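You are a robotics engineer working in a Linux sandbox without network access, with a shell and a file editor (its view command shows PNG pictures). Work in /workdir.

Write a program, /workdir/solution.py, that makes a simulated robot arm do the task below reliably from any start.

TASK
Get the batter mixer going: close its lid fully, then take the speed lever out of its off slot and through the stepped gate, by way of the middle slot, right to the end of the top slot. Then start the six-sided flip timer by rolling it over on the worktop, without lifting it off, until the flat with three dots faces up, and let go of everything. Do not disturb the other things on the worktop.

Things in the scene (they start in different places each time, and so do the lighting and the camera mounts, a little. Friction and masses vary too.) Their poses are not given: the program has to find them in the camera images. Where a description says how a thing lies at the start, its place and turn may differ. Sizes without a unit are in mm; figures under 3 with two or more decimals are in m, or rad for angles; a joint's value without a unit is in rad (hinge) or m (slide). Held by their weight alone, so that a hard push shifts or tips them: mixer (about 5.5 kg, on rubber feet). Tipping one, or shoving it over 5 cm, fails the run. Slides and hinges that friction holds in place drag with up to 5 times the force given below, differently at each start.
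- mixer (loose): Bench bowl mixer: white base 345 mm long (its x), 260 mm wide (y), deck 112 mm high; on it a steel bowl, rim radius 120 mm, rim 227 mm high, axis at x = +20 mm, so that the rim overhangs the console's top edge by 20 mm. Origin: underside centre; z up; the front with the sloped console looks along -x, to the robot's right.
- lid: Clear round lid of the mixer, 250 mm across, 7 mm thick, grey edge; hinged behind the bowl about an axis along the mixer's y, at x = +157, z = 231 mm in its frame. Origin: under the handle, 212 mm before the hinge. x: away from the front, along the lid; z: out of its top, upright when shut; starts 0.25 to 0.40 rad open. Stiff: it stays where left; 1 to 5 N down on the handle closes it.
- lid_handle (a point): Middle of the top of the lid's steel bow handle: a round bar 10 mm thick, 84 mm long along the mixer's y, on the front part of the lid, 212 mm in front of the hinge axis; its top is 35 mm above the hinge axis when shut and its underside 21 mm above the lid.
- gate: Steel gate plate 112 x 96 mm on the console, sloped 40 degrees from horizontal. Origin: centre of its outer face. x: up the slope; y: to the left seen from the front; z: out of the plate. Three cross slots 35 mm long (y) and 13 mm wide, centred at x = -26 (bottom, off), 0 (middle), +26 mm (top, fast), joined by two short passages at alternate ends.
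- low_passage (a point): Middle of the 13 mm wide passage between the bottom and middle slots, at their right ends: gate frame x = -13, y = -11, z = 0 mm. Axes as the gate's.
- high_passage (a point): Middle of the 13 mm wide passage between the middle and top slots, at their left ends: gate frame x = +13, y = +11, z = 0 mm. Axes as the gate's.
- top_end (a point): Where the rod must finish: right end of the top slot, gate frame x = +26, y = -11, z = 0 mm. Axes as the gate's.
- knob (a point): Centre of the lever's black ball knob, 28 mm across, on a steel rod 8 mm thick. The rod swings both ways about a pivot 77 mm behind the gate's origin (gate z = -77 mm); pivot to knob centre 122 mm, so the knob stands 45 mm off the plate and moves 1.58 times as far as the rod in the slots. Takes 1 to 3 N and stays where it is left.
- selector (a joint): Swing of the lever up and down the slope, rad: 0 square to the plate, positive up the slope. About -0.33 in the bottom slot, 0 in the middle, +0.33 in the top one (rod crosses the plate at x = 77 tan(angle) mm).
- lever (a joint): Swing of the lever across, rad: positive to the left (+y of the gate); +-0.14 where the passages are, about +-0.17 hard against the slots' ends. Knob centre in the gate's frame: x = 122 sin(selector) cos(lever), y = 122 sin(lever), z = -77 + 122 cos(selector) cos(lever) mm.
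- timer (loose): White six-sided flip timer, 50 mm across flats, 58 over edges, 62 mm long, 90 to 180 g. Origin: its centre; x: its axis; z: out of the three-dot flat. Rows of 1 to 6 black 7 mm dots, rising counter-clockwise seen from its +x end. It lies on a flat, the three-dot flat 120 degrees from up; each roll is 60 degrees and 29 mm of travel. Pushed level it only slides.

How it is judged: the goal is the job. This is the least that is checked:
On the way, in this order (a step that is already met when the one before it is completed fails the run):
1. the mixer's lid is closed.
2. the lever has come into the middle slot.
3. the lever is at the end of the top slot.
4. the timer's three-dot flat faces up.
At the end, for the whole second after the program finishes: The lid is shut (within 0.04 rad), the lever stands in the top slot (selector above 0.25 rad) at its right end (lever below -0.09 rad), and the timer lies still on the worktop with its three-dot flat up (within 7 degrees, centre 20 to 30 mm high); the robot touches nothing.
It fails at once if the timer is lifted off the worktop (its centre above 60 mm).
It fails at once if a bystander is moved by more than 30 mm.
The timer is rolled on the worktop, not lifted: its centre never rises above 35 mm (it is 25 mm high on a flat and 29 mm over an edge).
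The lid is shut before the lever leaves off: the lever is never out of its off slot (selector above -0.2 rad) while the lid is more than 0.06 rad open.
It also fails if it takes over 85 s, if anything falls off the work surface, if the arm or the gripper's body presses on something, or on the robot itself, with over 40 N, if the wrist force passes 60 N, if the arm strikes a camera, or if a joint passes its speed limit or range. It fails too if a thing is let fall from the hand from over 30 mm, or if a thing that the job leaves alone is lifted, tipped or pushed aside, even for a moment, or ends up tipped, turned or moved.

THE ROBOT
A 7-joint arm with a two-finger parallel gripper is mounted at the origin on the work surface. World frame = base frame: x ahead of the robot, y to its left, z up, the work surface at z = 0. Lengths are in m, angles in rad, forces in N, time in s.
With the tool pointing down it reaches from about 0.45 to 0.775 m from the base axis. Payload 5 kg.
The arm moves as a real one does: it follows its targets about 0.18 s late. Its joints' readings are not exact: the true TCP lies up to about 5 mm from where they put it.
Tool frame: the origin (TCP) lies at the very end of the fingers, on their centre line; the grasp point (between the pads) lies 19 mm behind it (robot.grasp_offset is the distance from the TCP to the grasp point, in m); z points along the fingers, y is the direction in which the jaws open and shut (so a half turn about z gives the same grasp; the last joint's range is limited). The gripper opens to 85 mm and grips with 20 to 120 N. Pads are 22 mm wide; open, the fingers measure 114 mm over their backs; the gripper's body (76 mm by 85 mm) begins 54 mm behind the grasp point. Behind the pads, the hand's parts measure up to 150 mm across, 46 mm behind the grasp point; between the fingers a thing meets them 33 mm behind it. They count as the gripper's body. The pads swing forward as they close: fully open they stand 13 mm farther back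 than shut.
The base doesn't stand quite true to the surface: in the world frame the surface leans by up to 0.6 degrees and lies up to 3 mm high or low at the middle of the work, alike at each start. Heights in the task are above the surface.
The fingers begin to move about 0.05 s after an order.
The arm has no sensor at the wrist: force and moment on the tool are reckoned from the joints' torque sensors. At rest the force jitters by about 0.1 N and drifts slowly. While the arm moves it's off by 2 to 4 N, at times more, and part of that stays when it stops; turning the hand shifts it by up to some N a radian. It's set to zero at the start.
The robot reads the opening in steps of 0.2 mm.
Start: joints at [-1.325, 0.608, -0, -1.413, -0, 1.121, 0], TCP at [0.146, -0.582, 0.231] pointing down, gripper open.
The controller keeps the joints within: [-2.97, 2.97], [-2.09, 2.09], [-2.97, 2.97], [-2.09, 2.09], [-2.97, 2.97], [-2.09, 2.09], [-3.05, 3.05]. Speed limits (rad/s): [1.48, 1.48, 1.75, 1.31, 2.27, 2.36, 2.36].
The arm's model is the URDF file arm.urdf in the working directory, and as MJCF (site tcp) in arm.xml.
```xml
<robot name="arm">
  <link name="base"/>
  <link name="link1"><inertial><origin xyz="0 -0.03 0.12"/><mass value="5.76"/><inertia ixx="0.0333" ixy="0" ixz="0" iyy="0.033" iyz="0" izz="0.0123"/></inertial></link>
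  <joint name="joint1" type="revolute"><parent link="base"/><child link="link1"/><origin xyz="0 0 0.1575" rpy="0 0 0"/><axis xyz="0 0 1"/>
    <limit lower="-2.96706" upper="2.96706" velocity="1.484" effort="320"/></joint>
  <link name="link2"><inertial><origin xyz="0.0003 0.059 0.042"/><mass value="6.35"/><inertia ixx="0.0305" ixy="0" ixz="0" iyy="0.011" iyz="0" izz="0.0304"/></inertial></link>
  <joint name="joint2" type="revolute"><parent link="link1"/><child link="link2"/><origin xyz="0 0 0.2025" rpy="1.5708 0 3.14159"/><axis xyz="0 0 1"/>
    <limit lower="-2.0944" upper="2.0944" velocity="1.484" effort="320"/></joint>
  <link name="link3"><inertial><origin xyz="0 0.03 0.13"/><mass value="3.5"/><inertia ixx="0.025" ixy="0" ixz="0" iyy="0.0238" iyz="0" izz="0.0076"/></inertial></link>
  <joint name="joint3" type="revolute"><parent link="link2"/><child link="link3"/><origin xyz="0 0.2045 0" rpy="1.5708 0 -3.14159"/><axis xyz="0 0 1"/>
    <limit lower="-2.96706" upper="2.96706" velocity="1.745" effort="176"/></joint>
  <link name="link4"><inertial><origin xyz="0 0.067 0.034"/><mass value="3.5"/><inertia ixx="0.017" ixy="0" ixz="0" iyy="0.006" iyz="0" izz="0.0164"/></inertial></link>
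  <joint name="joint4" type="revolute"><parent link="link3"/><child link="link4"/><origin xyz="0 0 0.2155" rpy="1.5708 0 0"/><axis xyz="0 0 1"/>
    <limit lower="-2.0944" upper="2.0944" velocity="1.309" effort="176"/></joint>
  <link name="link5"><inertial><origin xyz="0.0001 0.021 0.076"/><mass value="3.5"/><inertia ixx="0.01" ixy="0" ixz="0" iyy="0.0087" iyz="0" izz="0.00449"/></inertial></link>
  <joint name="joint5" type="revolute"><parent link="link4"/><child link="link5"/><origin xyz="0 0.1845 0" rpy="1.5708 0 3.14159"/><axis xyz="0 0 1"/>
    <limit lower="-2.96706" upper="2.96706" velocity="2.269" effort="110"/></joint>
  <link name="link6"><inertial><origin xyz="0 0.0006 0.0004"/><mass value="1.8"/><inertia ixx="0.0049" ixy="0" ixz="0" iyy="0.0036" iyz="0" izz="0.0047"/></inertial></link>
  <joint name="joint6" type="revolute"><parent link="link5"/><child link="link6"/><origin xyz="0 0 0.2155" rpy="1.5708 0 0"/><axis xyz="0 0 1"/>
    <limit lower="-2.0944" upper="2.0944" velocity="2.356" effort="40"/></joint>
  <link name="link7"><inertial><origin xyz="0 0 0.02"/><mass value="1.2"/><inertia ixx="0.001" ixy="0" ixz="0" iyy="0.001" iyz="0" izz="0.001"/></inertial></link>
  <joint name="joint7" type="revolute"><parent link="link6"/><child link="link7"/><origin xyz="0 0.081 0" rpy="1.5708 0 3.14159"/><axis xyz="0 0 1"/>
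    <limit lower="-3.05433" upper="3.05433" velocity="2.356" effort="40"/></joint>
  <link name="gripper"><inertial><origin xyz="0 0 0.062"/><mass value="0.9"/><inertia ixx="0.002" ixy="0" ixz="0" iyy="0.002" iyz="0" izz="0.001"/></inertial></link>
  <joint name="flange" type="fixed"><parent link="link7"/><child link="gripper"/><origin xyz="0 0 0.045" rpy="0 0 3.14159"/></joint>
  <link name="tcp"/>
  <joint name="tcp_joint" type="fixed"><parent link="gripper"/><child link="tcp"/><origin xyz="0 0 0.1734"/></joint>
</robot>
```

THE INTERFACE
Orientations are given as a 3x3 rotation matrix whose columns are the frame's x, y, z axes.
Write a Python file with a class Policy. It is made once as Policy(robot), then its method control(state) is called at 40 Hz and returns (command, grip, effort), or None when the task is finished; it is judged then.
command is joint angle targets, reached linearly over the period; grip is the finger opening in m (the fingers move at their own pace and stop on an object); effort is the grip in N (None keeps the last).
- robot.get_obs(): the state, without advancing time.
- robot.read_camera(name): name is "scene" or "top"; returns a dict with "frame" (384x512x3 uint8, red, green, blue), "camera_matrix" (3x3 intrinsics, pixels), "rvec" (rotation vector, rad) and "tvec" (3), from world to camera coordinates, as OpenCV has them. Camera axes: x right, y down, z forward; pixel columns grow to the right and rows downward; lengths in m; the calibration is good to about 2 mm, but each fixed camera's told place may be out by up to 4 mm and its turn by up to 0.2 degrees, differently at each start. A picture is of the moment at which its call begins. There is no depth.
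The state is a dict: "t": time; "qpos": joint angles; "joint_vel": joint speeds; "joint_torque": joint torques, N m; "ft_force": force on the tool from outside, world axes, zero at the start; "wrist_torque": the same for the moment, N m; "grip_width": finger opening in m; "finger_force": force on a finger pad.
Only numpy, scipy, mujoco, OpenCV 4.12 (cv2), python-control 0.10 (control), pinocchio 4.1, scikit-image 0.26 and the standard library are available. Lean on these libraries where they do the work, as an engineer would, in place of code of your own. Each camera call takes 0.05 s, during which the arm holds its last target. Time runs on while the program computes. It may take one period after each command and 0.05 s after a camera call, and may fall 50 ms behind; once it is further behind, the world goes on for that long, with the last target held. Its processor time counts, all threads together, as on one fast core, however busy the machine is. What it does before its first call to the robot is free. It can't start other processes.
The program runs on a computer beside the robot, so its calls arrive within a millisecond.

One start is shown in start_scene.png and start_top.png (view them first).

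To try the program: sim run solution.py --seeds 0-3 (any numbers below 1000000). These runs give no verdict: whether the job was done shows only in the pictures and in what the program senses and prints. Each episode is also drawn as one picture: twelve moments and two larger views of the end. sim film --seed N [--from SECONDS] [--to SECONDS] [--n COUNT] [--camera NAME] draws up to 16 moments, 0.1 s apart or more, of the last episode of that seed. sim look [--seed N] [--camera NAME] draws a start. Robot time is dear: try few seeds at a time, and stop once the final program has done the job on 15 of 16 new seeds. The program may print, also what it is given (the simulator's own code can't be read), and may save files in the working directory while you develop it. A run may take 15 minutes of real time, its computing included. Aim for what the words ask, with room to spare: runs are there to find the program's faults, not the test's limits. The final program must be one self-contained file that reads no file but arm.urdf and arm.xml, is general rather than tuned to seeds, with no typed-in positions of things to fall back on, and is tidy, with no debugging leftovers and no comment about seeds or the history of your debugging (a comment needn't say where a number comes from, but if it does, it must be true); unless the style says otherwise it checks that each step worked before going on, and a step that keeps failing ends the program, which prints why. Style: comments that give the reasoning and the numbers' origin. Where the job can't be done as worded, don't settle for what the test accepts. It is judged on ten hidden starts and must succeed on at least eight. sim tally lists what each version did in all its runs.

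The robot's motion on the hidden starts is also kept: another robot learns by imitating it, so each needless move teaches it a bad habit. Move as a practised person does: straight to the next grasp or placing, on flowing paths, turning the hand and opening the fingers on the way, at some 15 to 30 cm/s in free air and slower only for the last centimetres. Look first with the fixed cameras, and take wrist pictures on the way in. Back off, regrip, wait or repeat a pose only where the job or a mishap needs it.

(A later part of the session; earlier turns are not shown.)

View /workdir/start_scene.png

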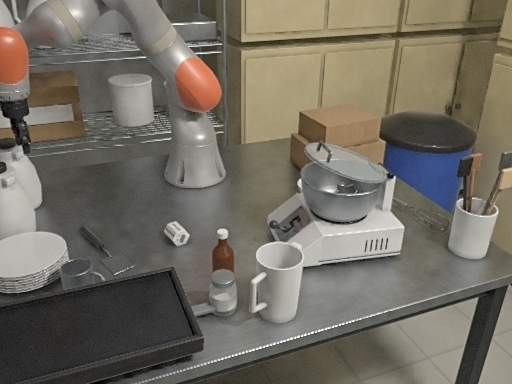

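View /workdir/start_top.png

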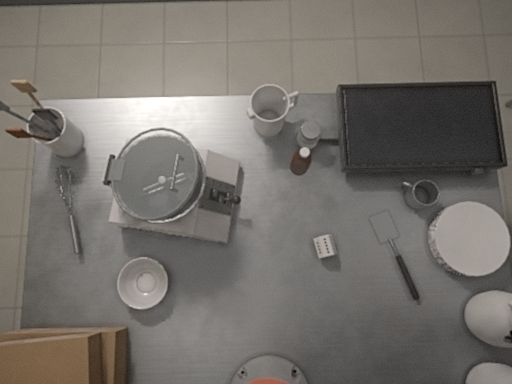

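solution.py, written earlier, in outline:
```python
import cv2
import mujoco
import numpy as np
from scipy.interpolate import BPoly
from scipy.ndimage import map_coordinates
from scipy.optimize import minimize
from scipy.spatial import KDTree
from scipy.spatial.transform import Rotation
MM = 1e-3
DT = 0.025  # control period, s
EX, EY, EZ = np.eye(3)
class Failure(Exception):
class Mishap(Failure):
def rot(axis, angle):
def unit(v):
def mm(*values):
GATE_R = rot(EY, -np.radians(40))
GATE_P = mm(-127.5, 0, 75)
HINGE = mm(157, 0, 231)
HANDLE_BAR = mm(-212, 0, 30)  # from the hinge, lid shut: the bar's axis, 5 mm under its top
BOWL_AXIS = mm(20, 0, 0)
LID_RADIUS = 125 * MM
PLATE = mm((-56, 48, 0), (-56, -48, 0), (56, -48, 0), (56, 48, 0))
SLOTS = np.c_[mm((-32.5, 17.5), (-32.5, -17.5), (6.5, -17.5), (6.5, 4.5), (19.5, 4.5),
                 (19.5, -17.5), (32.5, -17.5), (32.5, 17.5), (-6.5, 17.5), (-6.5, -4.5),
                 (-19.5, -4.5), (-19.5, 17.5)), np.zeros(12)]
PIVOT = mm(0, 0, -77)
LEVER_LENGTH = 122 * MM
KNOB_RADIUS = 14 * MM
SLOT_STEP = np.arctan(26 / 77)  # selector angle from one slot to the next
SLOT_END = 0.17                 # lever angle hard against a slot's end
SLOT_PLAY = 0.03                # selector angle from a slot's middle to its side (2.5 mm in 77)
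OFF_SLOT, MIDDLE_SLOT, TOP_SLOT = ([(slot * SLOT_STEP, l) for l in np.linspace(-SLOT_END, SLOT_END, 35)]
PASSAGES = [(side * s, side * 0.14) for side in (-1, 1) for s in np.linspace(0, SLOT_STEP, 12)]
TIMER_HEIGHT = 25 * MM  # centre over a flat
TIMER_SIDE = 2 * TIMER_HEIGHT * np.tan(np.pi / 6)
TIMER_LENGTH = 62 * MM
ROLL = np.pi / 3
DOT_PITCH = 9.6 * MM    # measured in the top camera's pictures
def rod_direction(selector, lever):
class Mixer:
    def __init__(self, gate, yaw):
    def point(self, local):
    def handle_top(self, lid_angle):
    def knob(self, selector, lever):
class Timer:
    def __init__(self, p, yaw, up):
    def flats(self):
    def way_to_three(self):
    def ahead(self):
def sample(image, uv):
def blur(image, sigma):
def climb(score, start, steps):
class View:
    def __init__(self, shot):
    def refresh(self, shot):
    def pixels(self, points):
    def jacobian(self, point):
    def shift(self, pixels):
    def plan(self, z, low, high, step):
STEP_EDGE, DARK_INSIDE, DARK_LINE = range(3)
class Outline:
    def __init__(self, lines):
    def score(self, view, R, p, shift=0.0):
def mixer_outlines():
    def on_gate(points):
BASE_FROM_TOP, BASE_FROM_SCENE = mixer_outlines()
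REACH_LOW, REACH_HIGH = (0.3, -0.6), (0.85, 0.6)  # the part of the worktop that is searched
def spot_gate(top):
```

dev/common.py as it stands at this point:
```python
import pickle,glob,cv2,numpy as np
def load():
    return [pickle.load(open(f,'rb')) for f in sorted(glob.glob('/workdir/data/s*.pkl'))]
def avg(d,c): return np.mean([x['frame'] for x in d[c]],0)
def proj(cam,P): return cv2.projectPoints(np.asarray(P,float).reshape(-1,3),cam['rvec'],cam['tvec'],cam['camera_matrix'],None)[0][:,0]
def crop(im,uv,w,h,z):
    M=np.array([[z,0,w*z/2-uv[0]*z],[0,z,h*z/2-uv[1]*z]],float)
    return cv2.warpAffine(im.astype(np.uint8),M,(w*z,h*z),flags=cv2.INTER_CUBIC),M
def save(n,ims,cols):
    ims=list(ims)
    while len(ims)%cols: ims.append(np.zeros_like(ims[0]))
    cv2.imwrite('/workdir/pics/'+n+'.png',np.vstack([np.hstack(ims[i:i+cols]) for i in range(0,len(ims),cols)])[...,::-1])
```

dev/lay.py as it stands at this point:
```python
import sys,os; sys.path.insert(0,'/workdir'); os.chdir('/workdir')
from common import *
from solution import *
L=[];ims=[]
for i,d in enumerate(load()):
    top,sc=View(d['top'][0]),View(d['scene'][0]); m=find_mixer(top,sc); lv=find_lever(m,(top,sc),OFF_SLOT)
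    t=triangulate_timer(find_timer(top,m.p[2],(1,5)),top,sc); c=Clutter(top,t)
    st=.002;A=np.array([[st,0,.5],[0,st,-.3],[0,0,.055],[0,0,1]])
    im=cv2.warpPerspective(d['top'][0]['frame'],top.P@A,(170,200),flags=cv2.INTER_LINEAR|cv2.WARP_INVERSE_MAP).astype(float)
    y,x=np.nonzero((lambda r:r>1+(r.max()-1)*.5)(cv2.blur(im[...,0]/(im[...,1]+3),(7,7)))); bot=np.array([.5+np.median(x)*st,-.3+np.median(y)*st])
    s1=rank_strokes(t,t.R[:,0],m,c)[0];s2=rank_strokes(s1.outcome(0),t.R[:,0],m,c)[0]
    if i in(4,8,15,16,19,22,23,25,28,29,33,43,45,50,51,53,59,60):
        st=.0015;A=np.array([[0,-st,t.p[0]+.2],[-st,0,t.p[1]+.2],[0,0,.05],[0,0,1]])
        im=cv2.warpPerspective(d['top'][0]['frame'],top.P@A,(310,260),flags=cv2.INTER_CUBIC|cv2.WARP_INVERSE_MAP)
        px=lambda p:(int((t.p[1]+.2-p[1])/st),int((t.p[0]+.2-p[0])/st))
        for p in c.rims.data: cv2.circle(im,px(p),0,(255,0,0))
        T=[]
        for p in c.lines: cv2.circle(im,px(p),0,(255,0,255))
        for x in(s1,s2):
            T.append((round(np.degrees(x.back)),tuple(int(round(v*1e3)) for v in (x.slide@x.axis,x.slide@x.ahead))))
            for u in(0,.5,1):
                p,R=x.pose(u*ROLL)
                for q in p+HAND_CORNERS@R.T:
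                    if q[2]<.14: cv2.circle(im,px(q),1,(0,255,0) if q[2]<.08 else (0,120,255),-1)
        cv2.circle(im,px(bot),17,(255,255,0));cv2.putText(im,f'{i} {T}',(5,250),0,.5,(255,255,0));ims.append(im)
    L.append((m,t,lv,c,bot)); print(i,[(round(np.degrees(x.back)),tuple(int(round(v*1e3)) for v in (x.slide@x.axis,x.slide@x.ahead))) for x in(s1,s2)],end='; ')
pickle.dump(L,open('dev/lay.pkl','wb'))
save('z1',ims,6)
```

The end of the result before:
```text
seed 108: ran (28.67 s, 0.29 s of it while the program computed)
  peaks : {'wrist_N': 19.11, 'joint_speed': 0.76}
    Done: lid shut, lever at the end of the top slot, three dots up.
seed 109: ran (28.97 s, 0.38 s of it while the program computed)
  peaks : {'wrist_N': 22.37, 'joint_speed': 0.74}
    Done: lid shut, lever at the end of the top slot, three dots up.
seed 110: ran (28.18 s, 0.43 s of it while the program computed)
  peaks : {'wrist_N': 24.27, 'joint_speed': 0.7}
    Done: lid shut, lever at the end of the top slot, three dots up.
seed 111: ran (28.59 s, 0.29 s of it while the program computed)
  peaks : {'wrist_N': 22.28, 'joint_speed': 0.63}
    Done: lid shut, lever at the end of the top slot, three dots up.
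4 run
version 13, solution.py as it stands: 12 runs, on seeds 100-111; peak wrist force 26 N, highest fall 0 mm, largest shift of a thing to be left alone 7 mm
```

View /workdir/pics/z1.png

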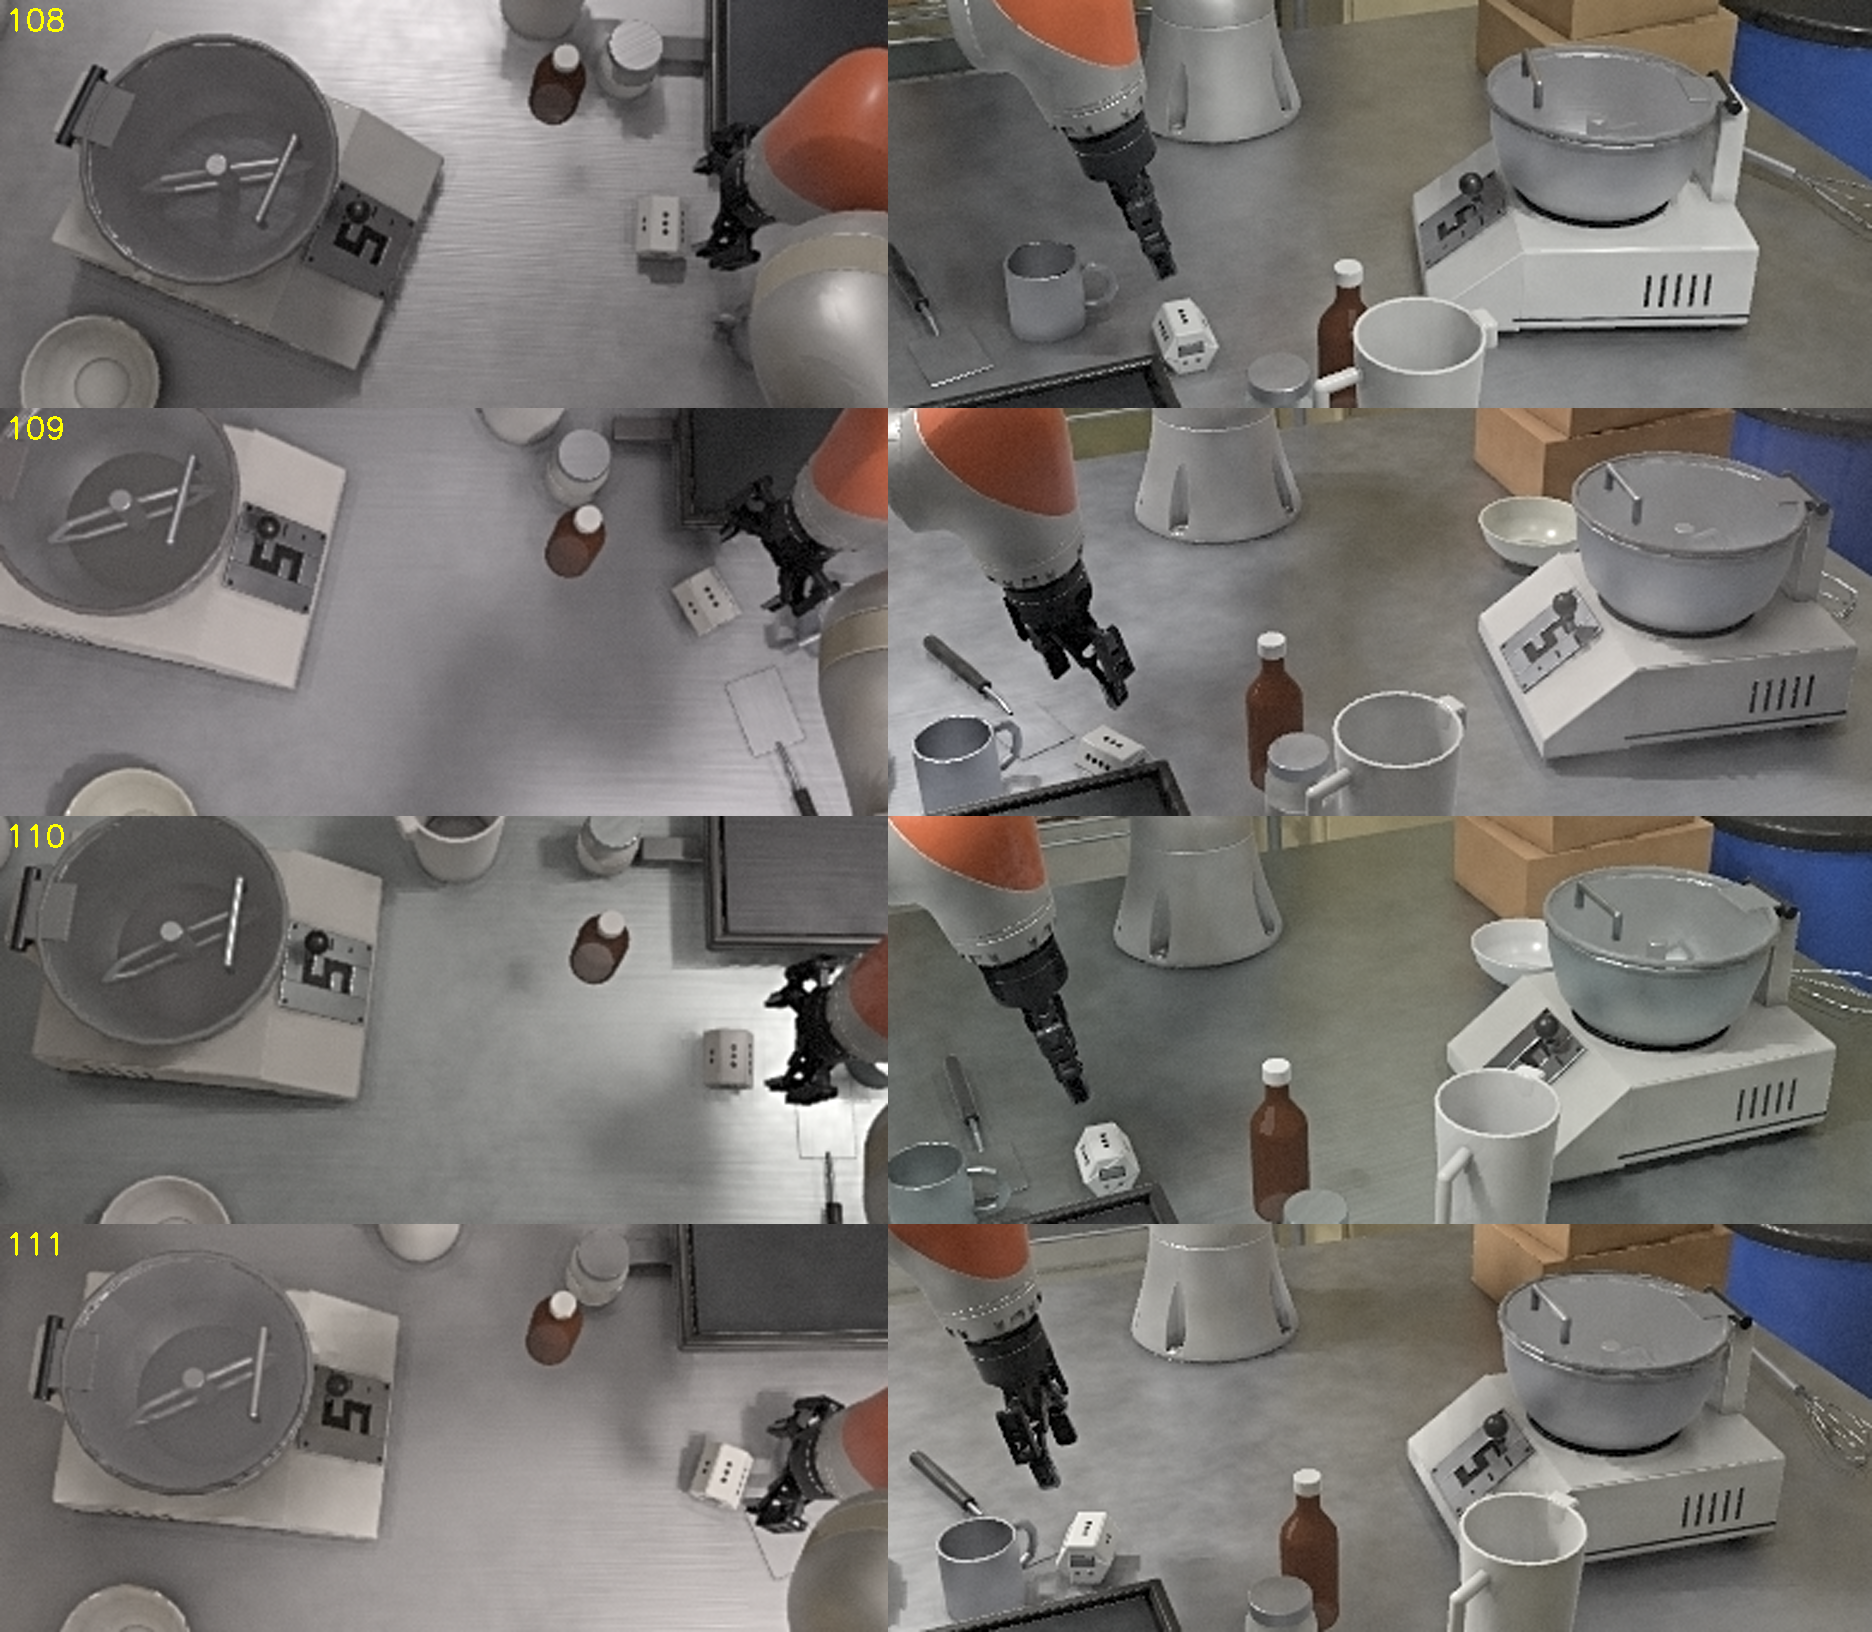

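```bash
cd /workdir && for s in 108 109 110 111; do sim film --seed $s --from 0 --to 40 --n 2 --camera scene; done; ls -t pics | head; python -c "
import cv2,glob,os
f=max(glob.glob('pics/*.png'),key=os.path.getmtime);print(f,cv2.imread(f).shape)"
```

```text
picture: /workdir/pics/part_1_108.png
picture: /workdir/pics/part_2_109.png
picture: /workdir/pics/part_3_110.png
picture: /workdir/pics/part_4_111.png
part_4_111.png
part_3_110.png
part_2_109.png
part_1_108.png
z1.png
film_109_111.png
film_109_110.png
film_109_109.png
film_109_108.png
film_105_107.png
pics/part_4_111.png (450, 1200, 3)
```

```bash
cd /workdir && cat > dev/fd.py <<'E'
import sys,glob,cv2,numpy as np,os
o=[]
for s in sys.argv[1:]:
    im=cv2.imread(max(glob.glob(f'/workdir/pics/part_*_{s}.png'),key=os.path.getmtime),0); a,b=im[:,:600],im[:,600:]
    c=cv2.resize(np.dstack([b,b,a])[150:450,:450],None,fx=2,fy=2,interpolation=cv2.INTER_CUBIC); cv2.putText(c,s,(5,30),0,1,(0,255,255),2); o.append(c)
while len(o)%2:o.append(o[0]*0)
cv2.imwrite('/workdir/pics/z2.png',np.vstack([np.hstack(o[i:i+2]) for i in range(0,len(o),2)]))
E
python dev/fd.py 108 109 110 111
```

View /workdir/pics/z2.png

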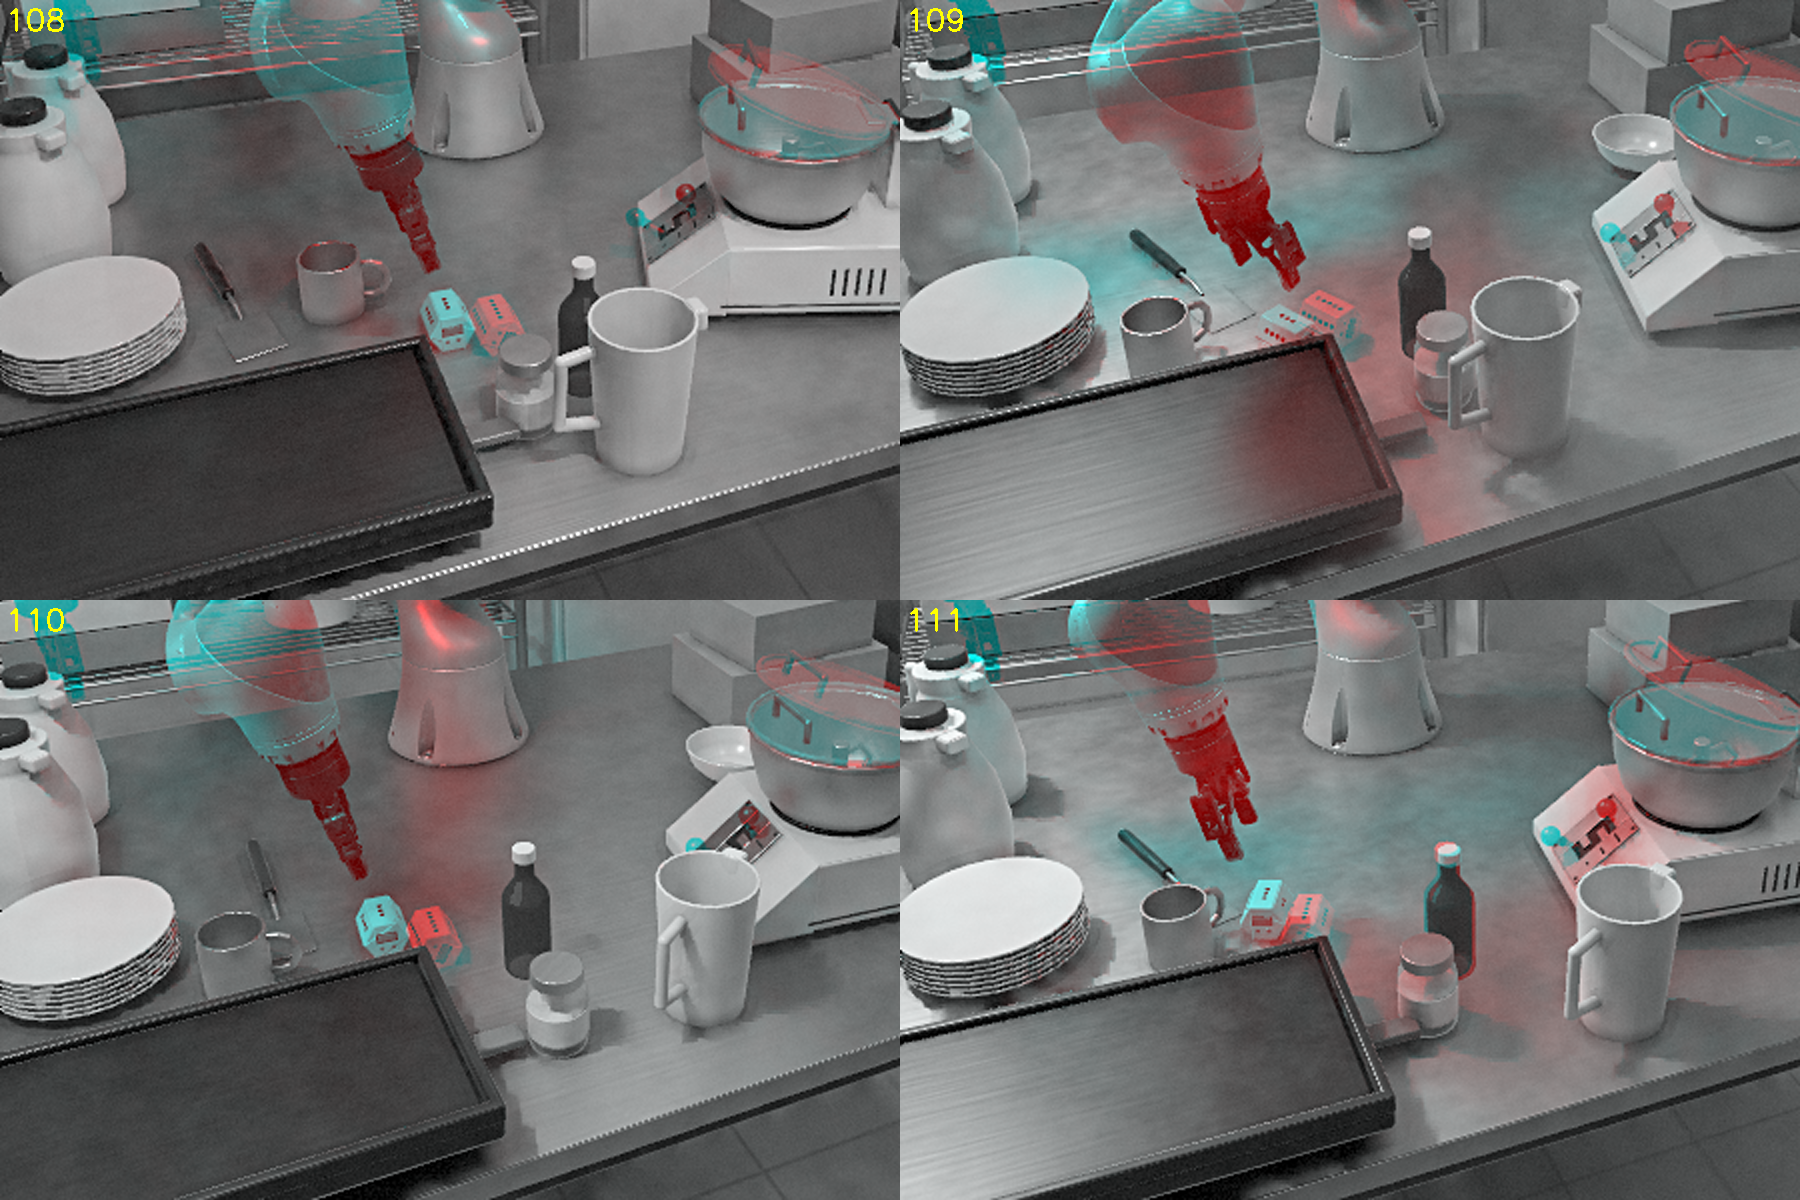

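```bash
cd /workdir && sim film --seed 111 --from 16.5 --to 24 --n 16 --camera scene; sim film --seed 111 --from 0 --to 19.3 --n 2 --camera top
```

```text
picture: /workdir/pics/part_5_111.png
picture: /workdir/pics/part_6_111.png
```

View /workdir/pics/part_5_111.png

View /workdir/pics/part_6_111.png

```bash
cd /workdir && cat dev/mock.py dev/grab.py
```

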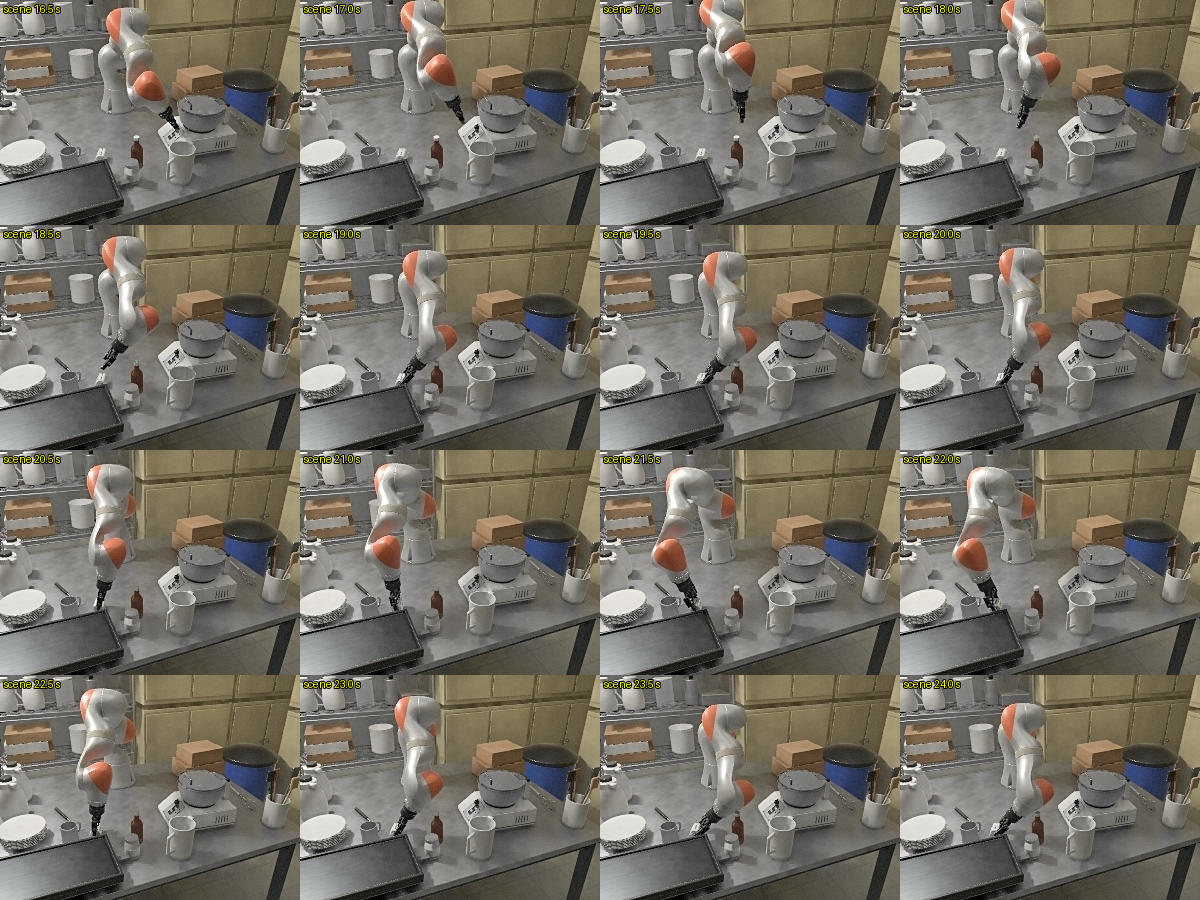

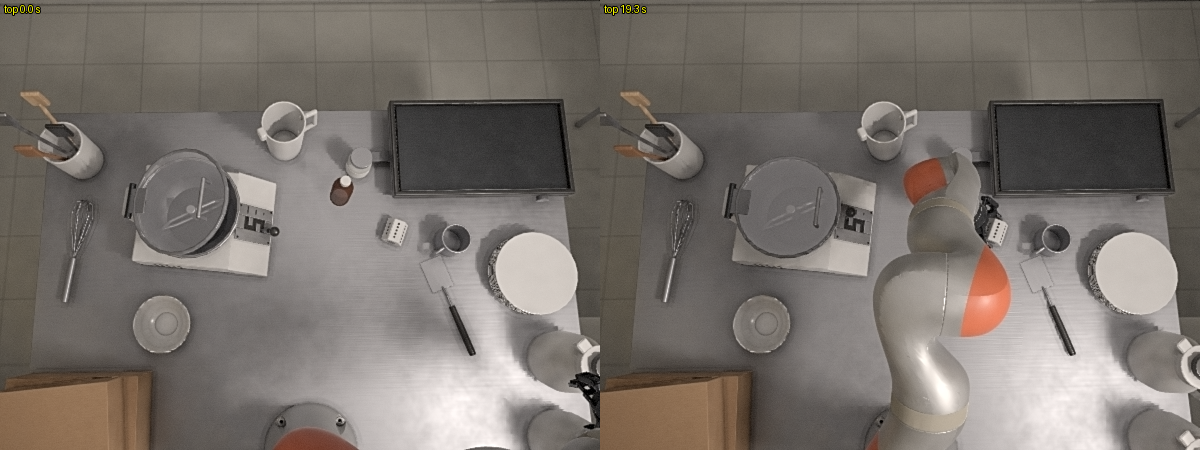

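```text
import sys,os; sys.path.insert(0,'/workdir'); os.chdir('/workdir')
import numpy as np, solution as S
from solution import *
np.set_printoptions(precision=2,suppress=True,linewidth=200)
def hand_pts(w):
    P=[]
    for z,hx,hy in((0,11,w/2+8),(20,11,w/2+12),(45,18,w/2+25),(65,20,w/2+33),(73,40,43),(120,40,43),(170,45,45),(220,55,55),(260,70,70),(300,80,80)):
        for sx in(-1,0,1):
            for sy in(-1,0,1):
                k=.75 if z>150 and sx and sy else 1
                P.append((sx*hx*k,sy*hy*k,-z))
    return np.array(P)*MM
import pickle
LAY=pickle.load(open('dev/lay.pkl','rb'))
def dense(w):
    w=w*500; Z=np.arange(0,300,6.); hy=np.interp(Z,[0,35,45,65,100,115,170,300],[w+7,w+8,w+15,48+w*.64,62,43,43,75]); hx=np.interp(Z,[0,40,45,95,105,170,180,300],[11,11,14,20,38,38,48,75])
    P=[]
    for z,x,y in zip(Z,hx,hy):
        if z<105: P+=[(i*min(x,14),j*y,-z) for i in(-1,0,1) for j in(-1,1)]
        if z>=73: a=np.arange(12)*np.pi/6; P+=list(np.c_[max(x,38)*np.cos(a),max(x,43)*np.sin(a),-z+0*a])
    return np.array(P)*MM
def ep(seed,verbose=False):
    r=np.random.default_rng(seed)
    yaw=np.radians(r.uniform(58,99)); c=np.array([r.uniform(.52,.68),r.uniform(.18,.35),0])
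    m=Mixer(c+rot(EZ,yaw)@GATE_P,yaw); t=Timer([r.uniform(.43,.61),r.uniform(-.275,-.095),.025],np.radians(r.uniform(-45,50)),5)
    lv=np.array([-SLOT_STEP,r.uniform(0,.135)])
    cl=np.array([[5,5]]) if seed%3 else (t.p-t.R[:,1]*.11)[None,:2]
    cl=KDTree(cl); bot=None
    if seed>=1000: m,t,lv,cl,bot=LAY[seed-1000]
    S.find_mixer=lambda *a:m; S.find_lever=lambda *a:lv; S.find_timer=lambda *a,**k:k.get('expected',t); S.Clutter=lambda *a:cl
    q=np.array([-1.325,.608,0,-1.413,0,1.121,0.]); st=dict(qpos=q.copy(),grip_width=.085,ft_force=np.zeros(3),finger_force=0.,t=0)
    class Rb:
        def get_obs(s): return st
    P=Policy(Rb()); Rb.eye=np.array([.305,.028,1.345]); P.look=lambda n:Rb; S.View=lambda s:Rb; Rb.read_camera=lambda *a:0; S.find_hand=lambda *a:np.zeros(3); S.triangulate_timer=lambda t,*a:t; P.read_timer=lambda e:e
    K=Kinematics(); buf=[q.copy()]*4; w=.085; out=dict(spd=0,lim=9,clr=9,slow=0,q6=9); 
    def phase():
        g=P.script;n=[]
        while g is not None and hasattr(g,'gi_code'): n.append(g.gi_code.co_name); g=g.gi_yieldfrom
        return n
    last=None
    while True:
        c=P.control(st)
        if c is None: break
        ph=phase(); buf.append(c[0]); buf.pop(0); q0=q.copy(); q=q+((buf[0]+buf[1])/2-q)*(1-np.exp(-.25))
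        p,R=K.forward(q); F=np.zeros(3); size=0
        if 'close_lid' in ph or ph[-2:]==['shift_lever','travel'] and w<.001:
            h=m.handle_top(0)
            if np.linalg.norm((p-h)[:2])<.012: F[2]=max(0,h[2]-p[2])*15000
        if 'run_gate' in ph or ph[-2:]==['shift_lever','grasp']:
            size=.0265;k=(p-.017*R[:,2]-m.gate)@m.gate_R
            F=m.gate_R[:,1]*(max(0,-.0207-k[1])-max(0,k[1]-.0207))*7000
            F-=m.gate_R[:,0]*max(0,k[0]-(.0037 if k[1]<0 and k[0]<.02 else .042))*7000
        if 'turn_timer' in ph and ph[-1] in('grasp','roll'): size=.061; F[2]=15*(ph[-1]=='roll')
        w=max(size,w+np.clip(c[1]-w,-.0035,.0035))
        st=dict(qpos=q,grip_width=w,ft_force=F,finger_force=c[2]*(w==size and size>0),t=st['t']+DT)
        s=np.max(abs(q-q0)/DT/JOINT_SPEED)
        if s>out['spd']: out['spd']=s; out['sw']=(ph[-2:],int(np.argmax(abs(q-q0)/JOINT_SPEED)))
        l=np.min(JOINT_RANGE-abs(q))
        if l<out['lim']: out['lim']=l; out['lw']=(ph[-2:],int(np.argmin(JOINT_RANGE-abs(q))))
        out['slow']+=P.q is not P.q_goal; out['q3']=max(out.get('q3',0),abs(q[2]))
        if bot is not None:
            H=dense(w)@R.T+p; dr=np.linalg.norm(H[:,:2]-bot,axis=1)-np.interp(H[:,2],[.095,.12],[.026,.013]); dz=H[:,2]-.148
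            d=np.min(np.where((dr>0)&(dz>0),np.hypot(dr,dz),np.maximum(dr,dz)))
            if d<out.get('bot',9): out['bot']=d; out['bw']=ph[-2:]
        if 'close_lid' not in ph:
            H=(hand_pts(w*1e3)@R.T+p-m.p)@m.R
            dr=np.hypot(H[:,0]-.02,H[:,1])-np.interp(H[:,2],[.112,.17,.22],[.09,.112,.125]); dz=H[:,2]-.238
            d=np.min(np.where((dr>0)&(dz>0),np.hypot(dr,dz),np.maximum(dr,dz)))
            G=(hand_pts(w*1e3)@R.T+p-R[:,2]*.013*(w/.085)**2-m.gate)@m.gate_R; G=G[(abs(G[:,0])<.062)&(abs(G[:,1])<.13)]
            if len(G) and G[:,2].min()<out.get('pl',9): out['pl']=G[:,2].min(); out['pw']=ph[-2:]
            if d<out['clr']: out['clr']=d; out['cw']=ph[-2:]
        if verbose and ph!=last: print('%.2f'%st['t'],ph,q); last=ph
    K.forward(q); X=K.data.xpos[[2,4,6]]; X=np.r_[np.linspace(X[0],X[1],20),np.linspace(X[1],X[2],20),np.linspace(X[2],p-R[:,2]*.17,5)]; c=t.p-.058*t.R[:,1]; u=unit(np.array([.305,.028,1.345])-c)
    out['vis']=np.min(np.linalg.norm(np.cross(X-c,u),axis=1)); out['el']=q[2]
    out['t']=st['t']; out['g']=m.gate[:2];out['tm']=np.r_[t.p[:2],np.degrees([t.yaw,m.yaw])]
    return out
if __name__=='__main__':
    import io,contextlib,multiprocessing as mp
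    def f(s):
        b=io.StringIO()
        with contextlib.redirect_stdout(b): o=ep(s)
        o['msg']=b.getvalue(); o['s']=s; return o
    O=mp.get_context('fork').Pool(4).map(f,range(1000,1064) if sys.argv[1:] else range(120))
    for o in O:
        if not o['msg'].startswith('Done'): print(o['s'],o['g'],o['tm'],o['msg'].strip())
    for o in O: o.setdefault('bot',1)
    for k,w,sg in(('spd','sw',-1),('lim','lw',1),('clr','cw',1),('slow','sw',-1),('t','sw',-1),('pl','pw',1))+(('bot','bw',1),)*len(sys.argv[1:]):
        print(k,np.percentile([o[k] for o in O],[0,10,50,90,100]))
        for o in sorted(O,key=lambda o:sg*o[k])[:(9 if k=='bot' else 3)]: print('   ',o['s'],round(o[k],3),o.get(w),o['g'],o['tm'])
import numpy as np, pickle
class Policy:
    def __init__(s, robot):
        d={'obs':robot.get_obs()}
        for c in ('scene','top'):
            d[c]=[robot.read_camera(c) for i in range(1)]
        n='%08d'%int(abs(d['top'][0]['tvec'][0])*1e8)
        pickle.dump(d,open('/workdir/data/g%s.pkl'%n,'wb'))
        print('ID',n)
    def control(s,st): return None
```

```bash
cd /workdir && cp solution.py dev/solution_v13.py && sim run dev/grab.py --seeds 100-147 > dev/grab.log; python - <<'P'
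import re,os
for s,i in re.findall(r'seed (\d+):(?:(?!\nseed ).)*?ID (\d+)',open('dev/grab.log').read(),re.S): os.rename(f'data/g{i}.pkl',f'data/s{int(s)}.pkl')
P
sed -i "s/sorted(glob.glob('\/workdir\/data\/s\*.pkl'))/sorted(glob.glob('\/workdir\/data\/s*.pkl'),key=lambda f:int(f.split('\/s')[-1][:-4]))/" dev/common.py
grep -c geom arm.xml; cd dev; cat > bot.py <<'E'
import sys,os; sys.path.insert(0,'/workdir'); os.chdir('/workdir')
from common import *
from solution import *
D=load(); ims=[]; print(len(D))
for i in (75,33,45,66,28,7):
    d=D[i]; top,sc=View(d['top'][0]),View(d['scene'][0]); m=find_mixer(top,sc)
    st=.002;A=np.array([[st,0,.45],[0,st,-.35],[0,0,.055],[0,0,1]])
    im=cv2.warpPerspective(d['top'][0]['frame'],top.P@A,(220,250),flags=cv2.INTER_LINEAR|cv2.WARP_INVERSE_MAP).astype(float)
    y,x=np.nonzero((lambda r:r>1+(r.max()-1)*.5)(cv2.blur(im[...,0]/(im[...,1]+3),(7,7)))); b=np.array([.45+np.mean(x)*st,-.35+np.mean(y)*st,0])
    print(i,b)
    for v,c in((top,'top'),(sc,'scene')):
        C,M=crop(d[c][0]['frame'],v.pixels(b+[0,0,.075]),40,64,7)
        for z,r in((0,.026),(.095,.026),(.12,.013),(.148,.013)):
            a=np.linspace(0,2*np.pi,20)
            for u in v.pixels(b+np.c_[r*np.cos(a),r*np.sin(a),z+0*a+m.p[2]]): cv2.circle(C,tuple((M@np.r_[u,1]).astype(int)),1,(0,255,0))
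        ims.append(C)
save('z1',ims,6)
E
python bot.py
```

View /workdir/pics/z1.png

```text
0
112
75 [ 0.68623037 -0.10541361  0.        ]
33 [ 0.64505098 -0.12283137  0.        ]
45 [ 0.67650897 -0.10281892  0.        ]
66 [ 0.67497222 -0.10906944  0.        ]
28 [ 0.713104 -0.08268   0.      ]
7 [ 0.68737013 -0.16662987  0.        ]
```

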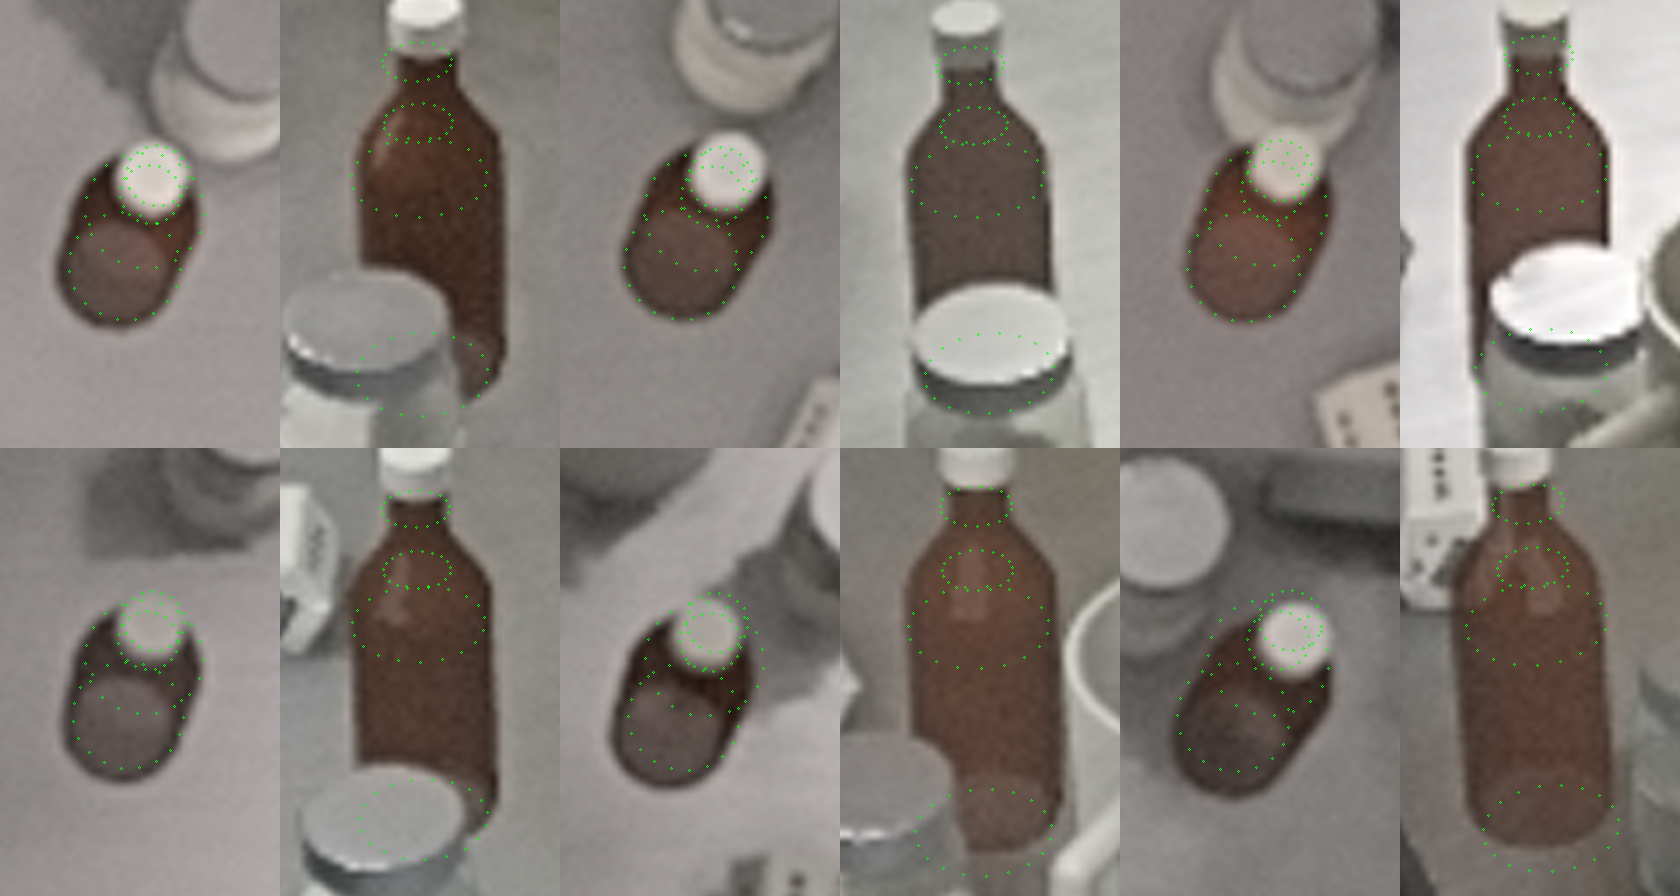

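```bash
cd /workdir/dev && python - <<'E'
s=open('lay.py').read()
a=s.index("    st=.002;A="); b=s.index("    s1=rank")
s=s[:a]+'''    st=.003;A=np.array([[st,0,.3],[0,st,-.6],[0,0,.055],[0,0,1]])
    im=cv2.warpPerspective(d['top'][0]['frame'],top.P@A,(183,400),flags=cv2.INTER_LINEAR|cv2.WARP_INVERSE_MAP).astype(np.float32)
    lg=np.log(im+20); r=blur(lg[...,0]-lg[...,1],3); r-=np.median(r); _,mx,_,c0=cv2.minMaxLoc(r)
    n,lab=cv2.connectedComponents((r>mx/2).astype(np.uint8)); y,x=np.nonzero(lab==lab[c0[1],c0[0]]); bot=np.array([.3+x.mean()*st,-.6+y.mean()*st])
    r2=r.copy(); cv2.circle(r2,c0,25,0,-1); RED.append((i,round(mx,2),round(float(r2.max()),2),len(x),bot.round(2).tolist()))
'''+s[b:]
s=s.replace("L=[];","L=[];RED=[];").replace("; print(i,[","; 0 and print(i,[")+"\nprint(sorted(RED,key=lambda r:r[1])[:12]);print(sorted(RED,key=lambda r:-r[2])[:6]);print(np.percentile([r[4] for r in RED],[0,5,50,95,100],axis=0))\n"
open('lay.py','w').write(s)
s=open('mock.py').read()
a=s.index("            H=dense(w)@R.T+p; dr="); b=s.index("            if d<out.get('bot',9)")
s=s[:a]+'''            H=np.r_[dense(w),[[0,0,-.2174],[0,0,-.2994]]]@R.T+p; rad=np.zeros(len(H)); rad[-2:]=.06,.08
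            Z=np.arange(0,.1721,.004); B=np.c_[np.interp(Z,[.106,.135,.15,.152],[.028,.011,.011,.014]),Z]
            Q=np.c_[np.linalg.norm(H[:,:2]-bot,axis=1),H[:,2]-m.p[2]]
            dd=np.linalg.norm(Q[:,None]-B,axis=2).min(1)*np.where((Q[:,0]<np.interp(Q[:,1],Z,B[:,0]))&(Q[:,1]<.172),-1,1)-rad
            d=dd.min(); ph=ph+[str(round(dd[:-2].min()*1e3))+'/'+str(round(st['t'],1))]
'''+s[b:].replace("out['bw']=ph[-2:]","out['bw']=ph[-3:]").replace("range(1000,1064)","range(1000,1112)").replace("9 if k=='bot'","26 if k=='bot'")
open('mock.py','w').write(s)
E
OMP_NUM_THREADS=1 python lay.py; OMP_NUM_THREADS=1 python mock.py real | cut -c1-150
```

```text
Traceback (most recent call last):
  File "/workdir/dev/lay.py", line 6, in <module>
    top,sc=View(d['top'][0]),View(d['scene'][0]); m=find_mixer(top,sc); lv=find_lever(m,(top,sc),OFF_SLOT)
                                                    ~~~~~~~~~~^^^^^^^^
  File "/workdir/solution.py", line 276, in find_mixer
    place, yaw = spot_gate(top)
                 ~~~~~~~~~^^^^^
  File "/workdir/solution.py", line 259, in spot_gate
    raise Failure("the mixer's gate is not to be seen")
solution.Failure: the mixer's gate is not to be seen
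multiprocessing.pool.RemoteTraceback: 
"""
Traceback (most recent call last):
  File "/workdir/dev/mock.py", line 84, in f
    with contextlib.redirect_stdout(b): o=ep(s)
                                          ~~^^^
  File "/workdir/dev/mock.py", line 29, in ep
    if seed>=1000: m,t,lv,cl,bot=LAY[seed-1000]
                                 ~~~^^^^^^^^^^^
IndexError: list index out of range
"""

The above exception was the direct cause of the following exception:

Traceback (most recent call last):
  File "/workdir/dev/mock.py", line 86, in <module>
    O=mp.get_context('fork').Pool(4).map(f,range(1000,1112) if sys.argv[1:] else range(120))
IndexError: list index out of range
```

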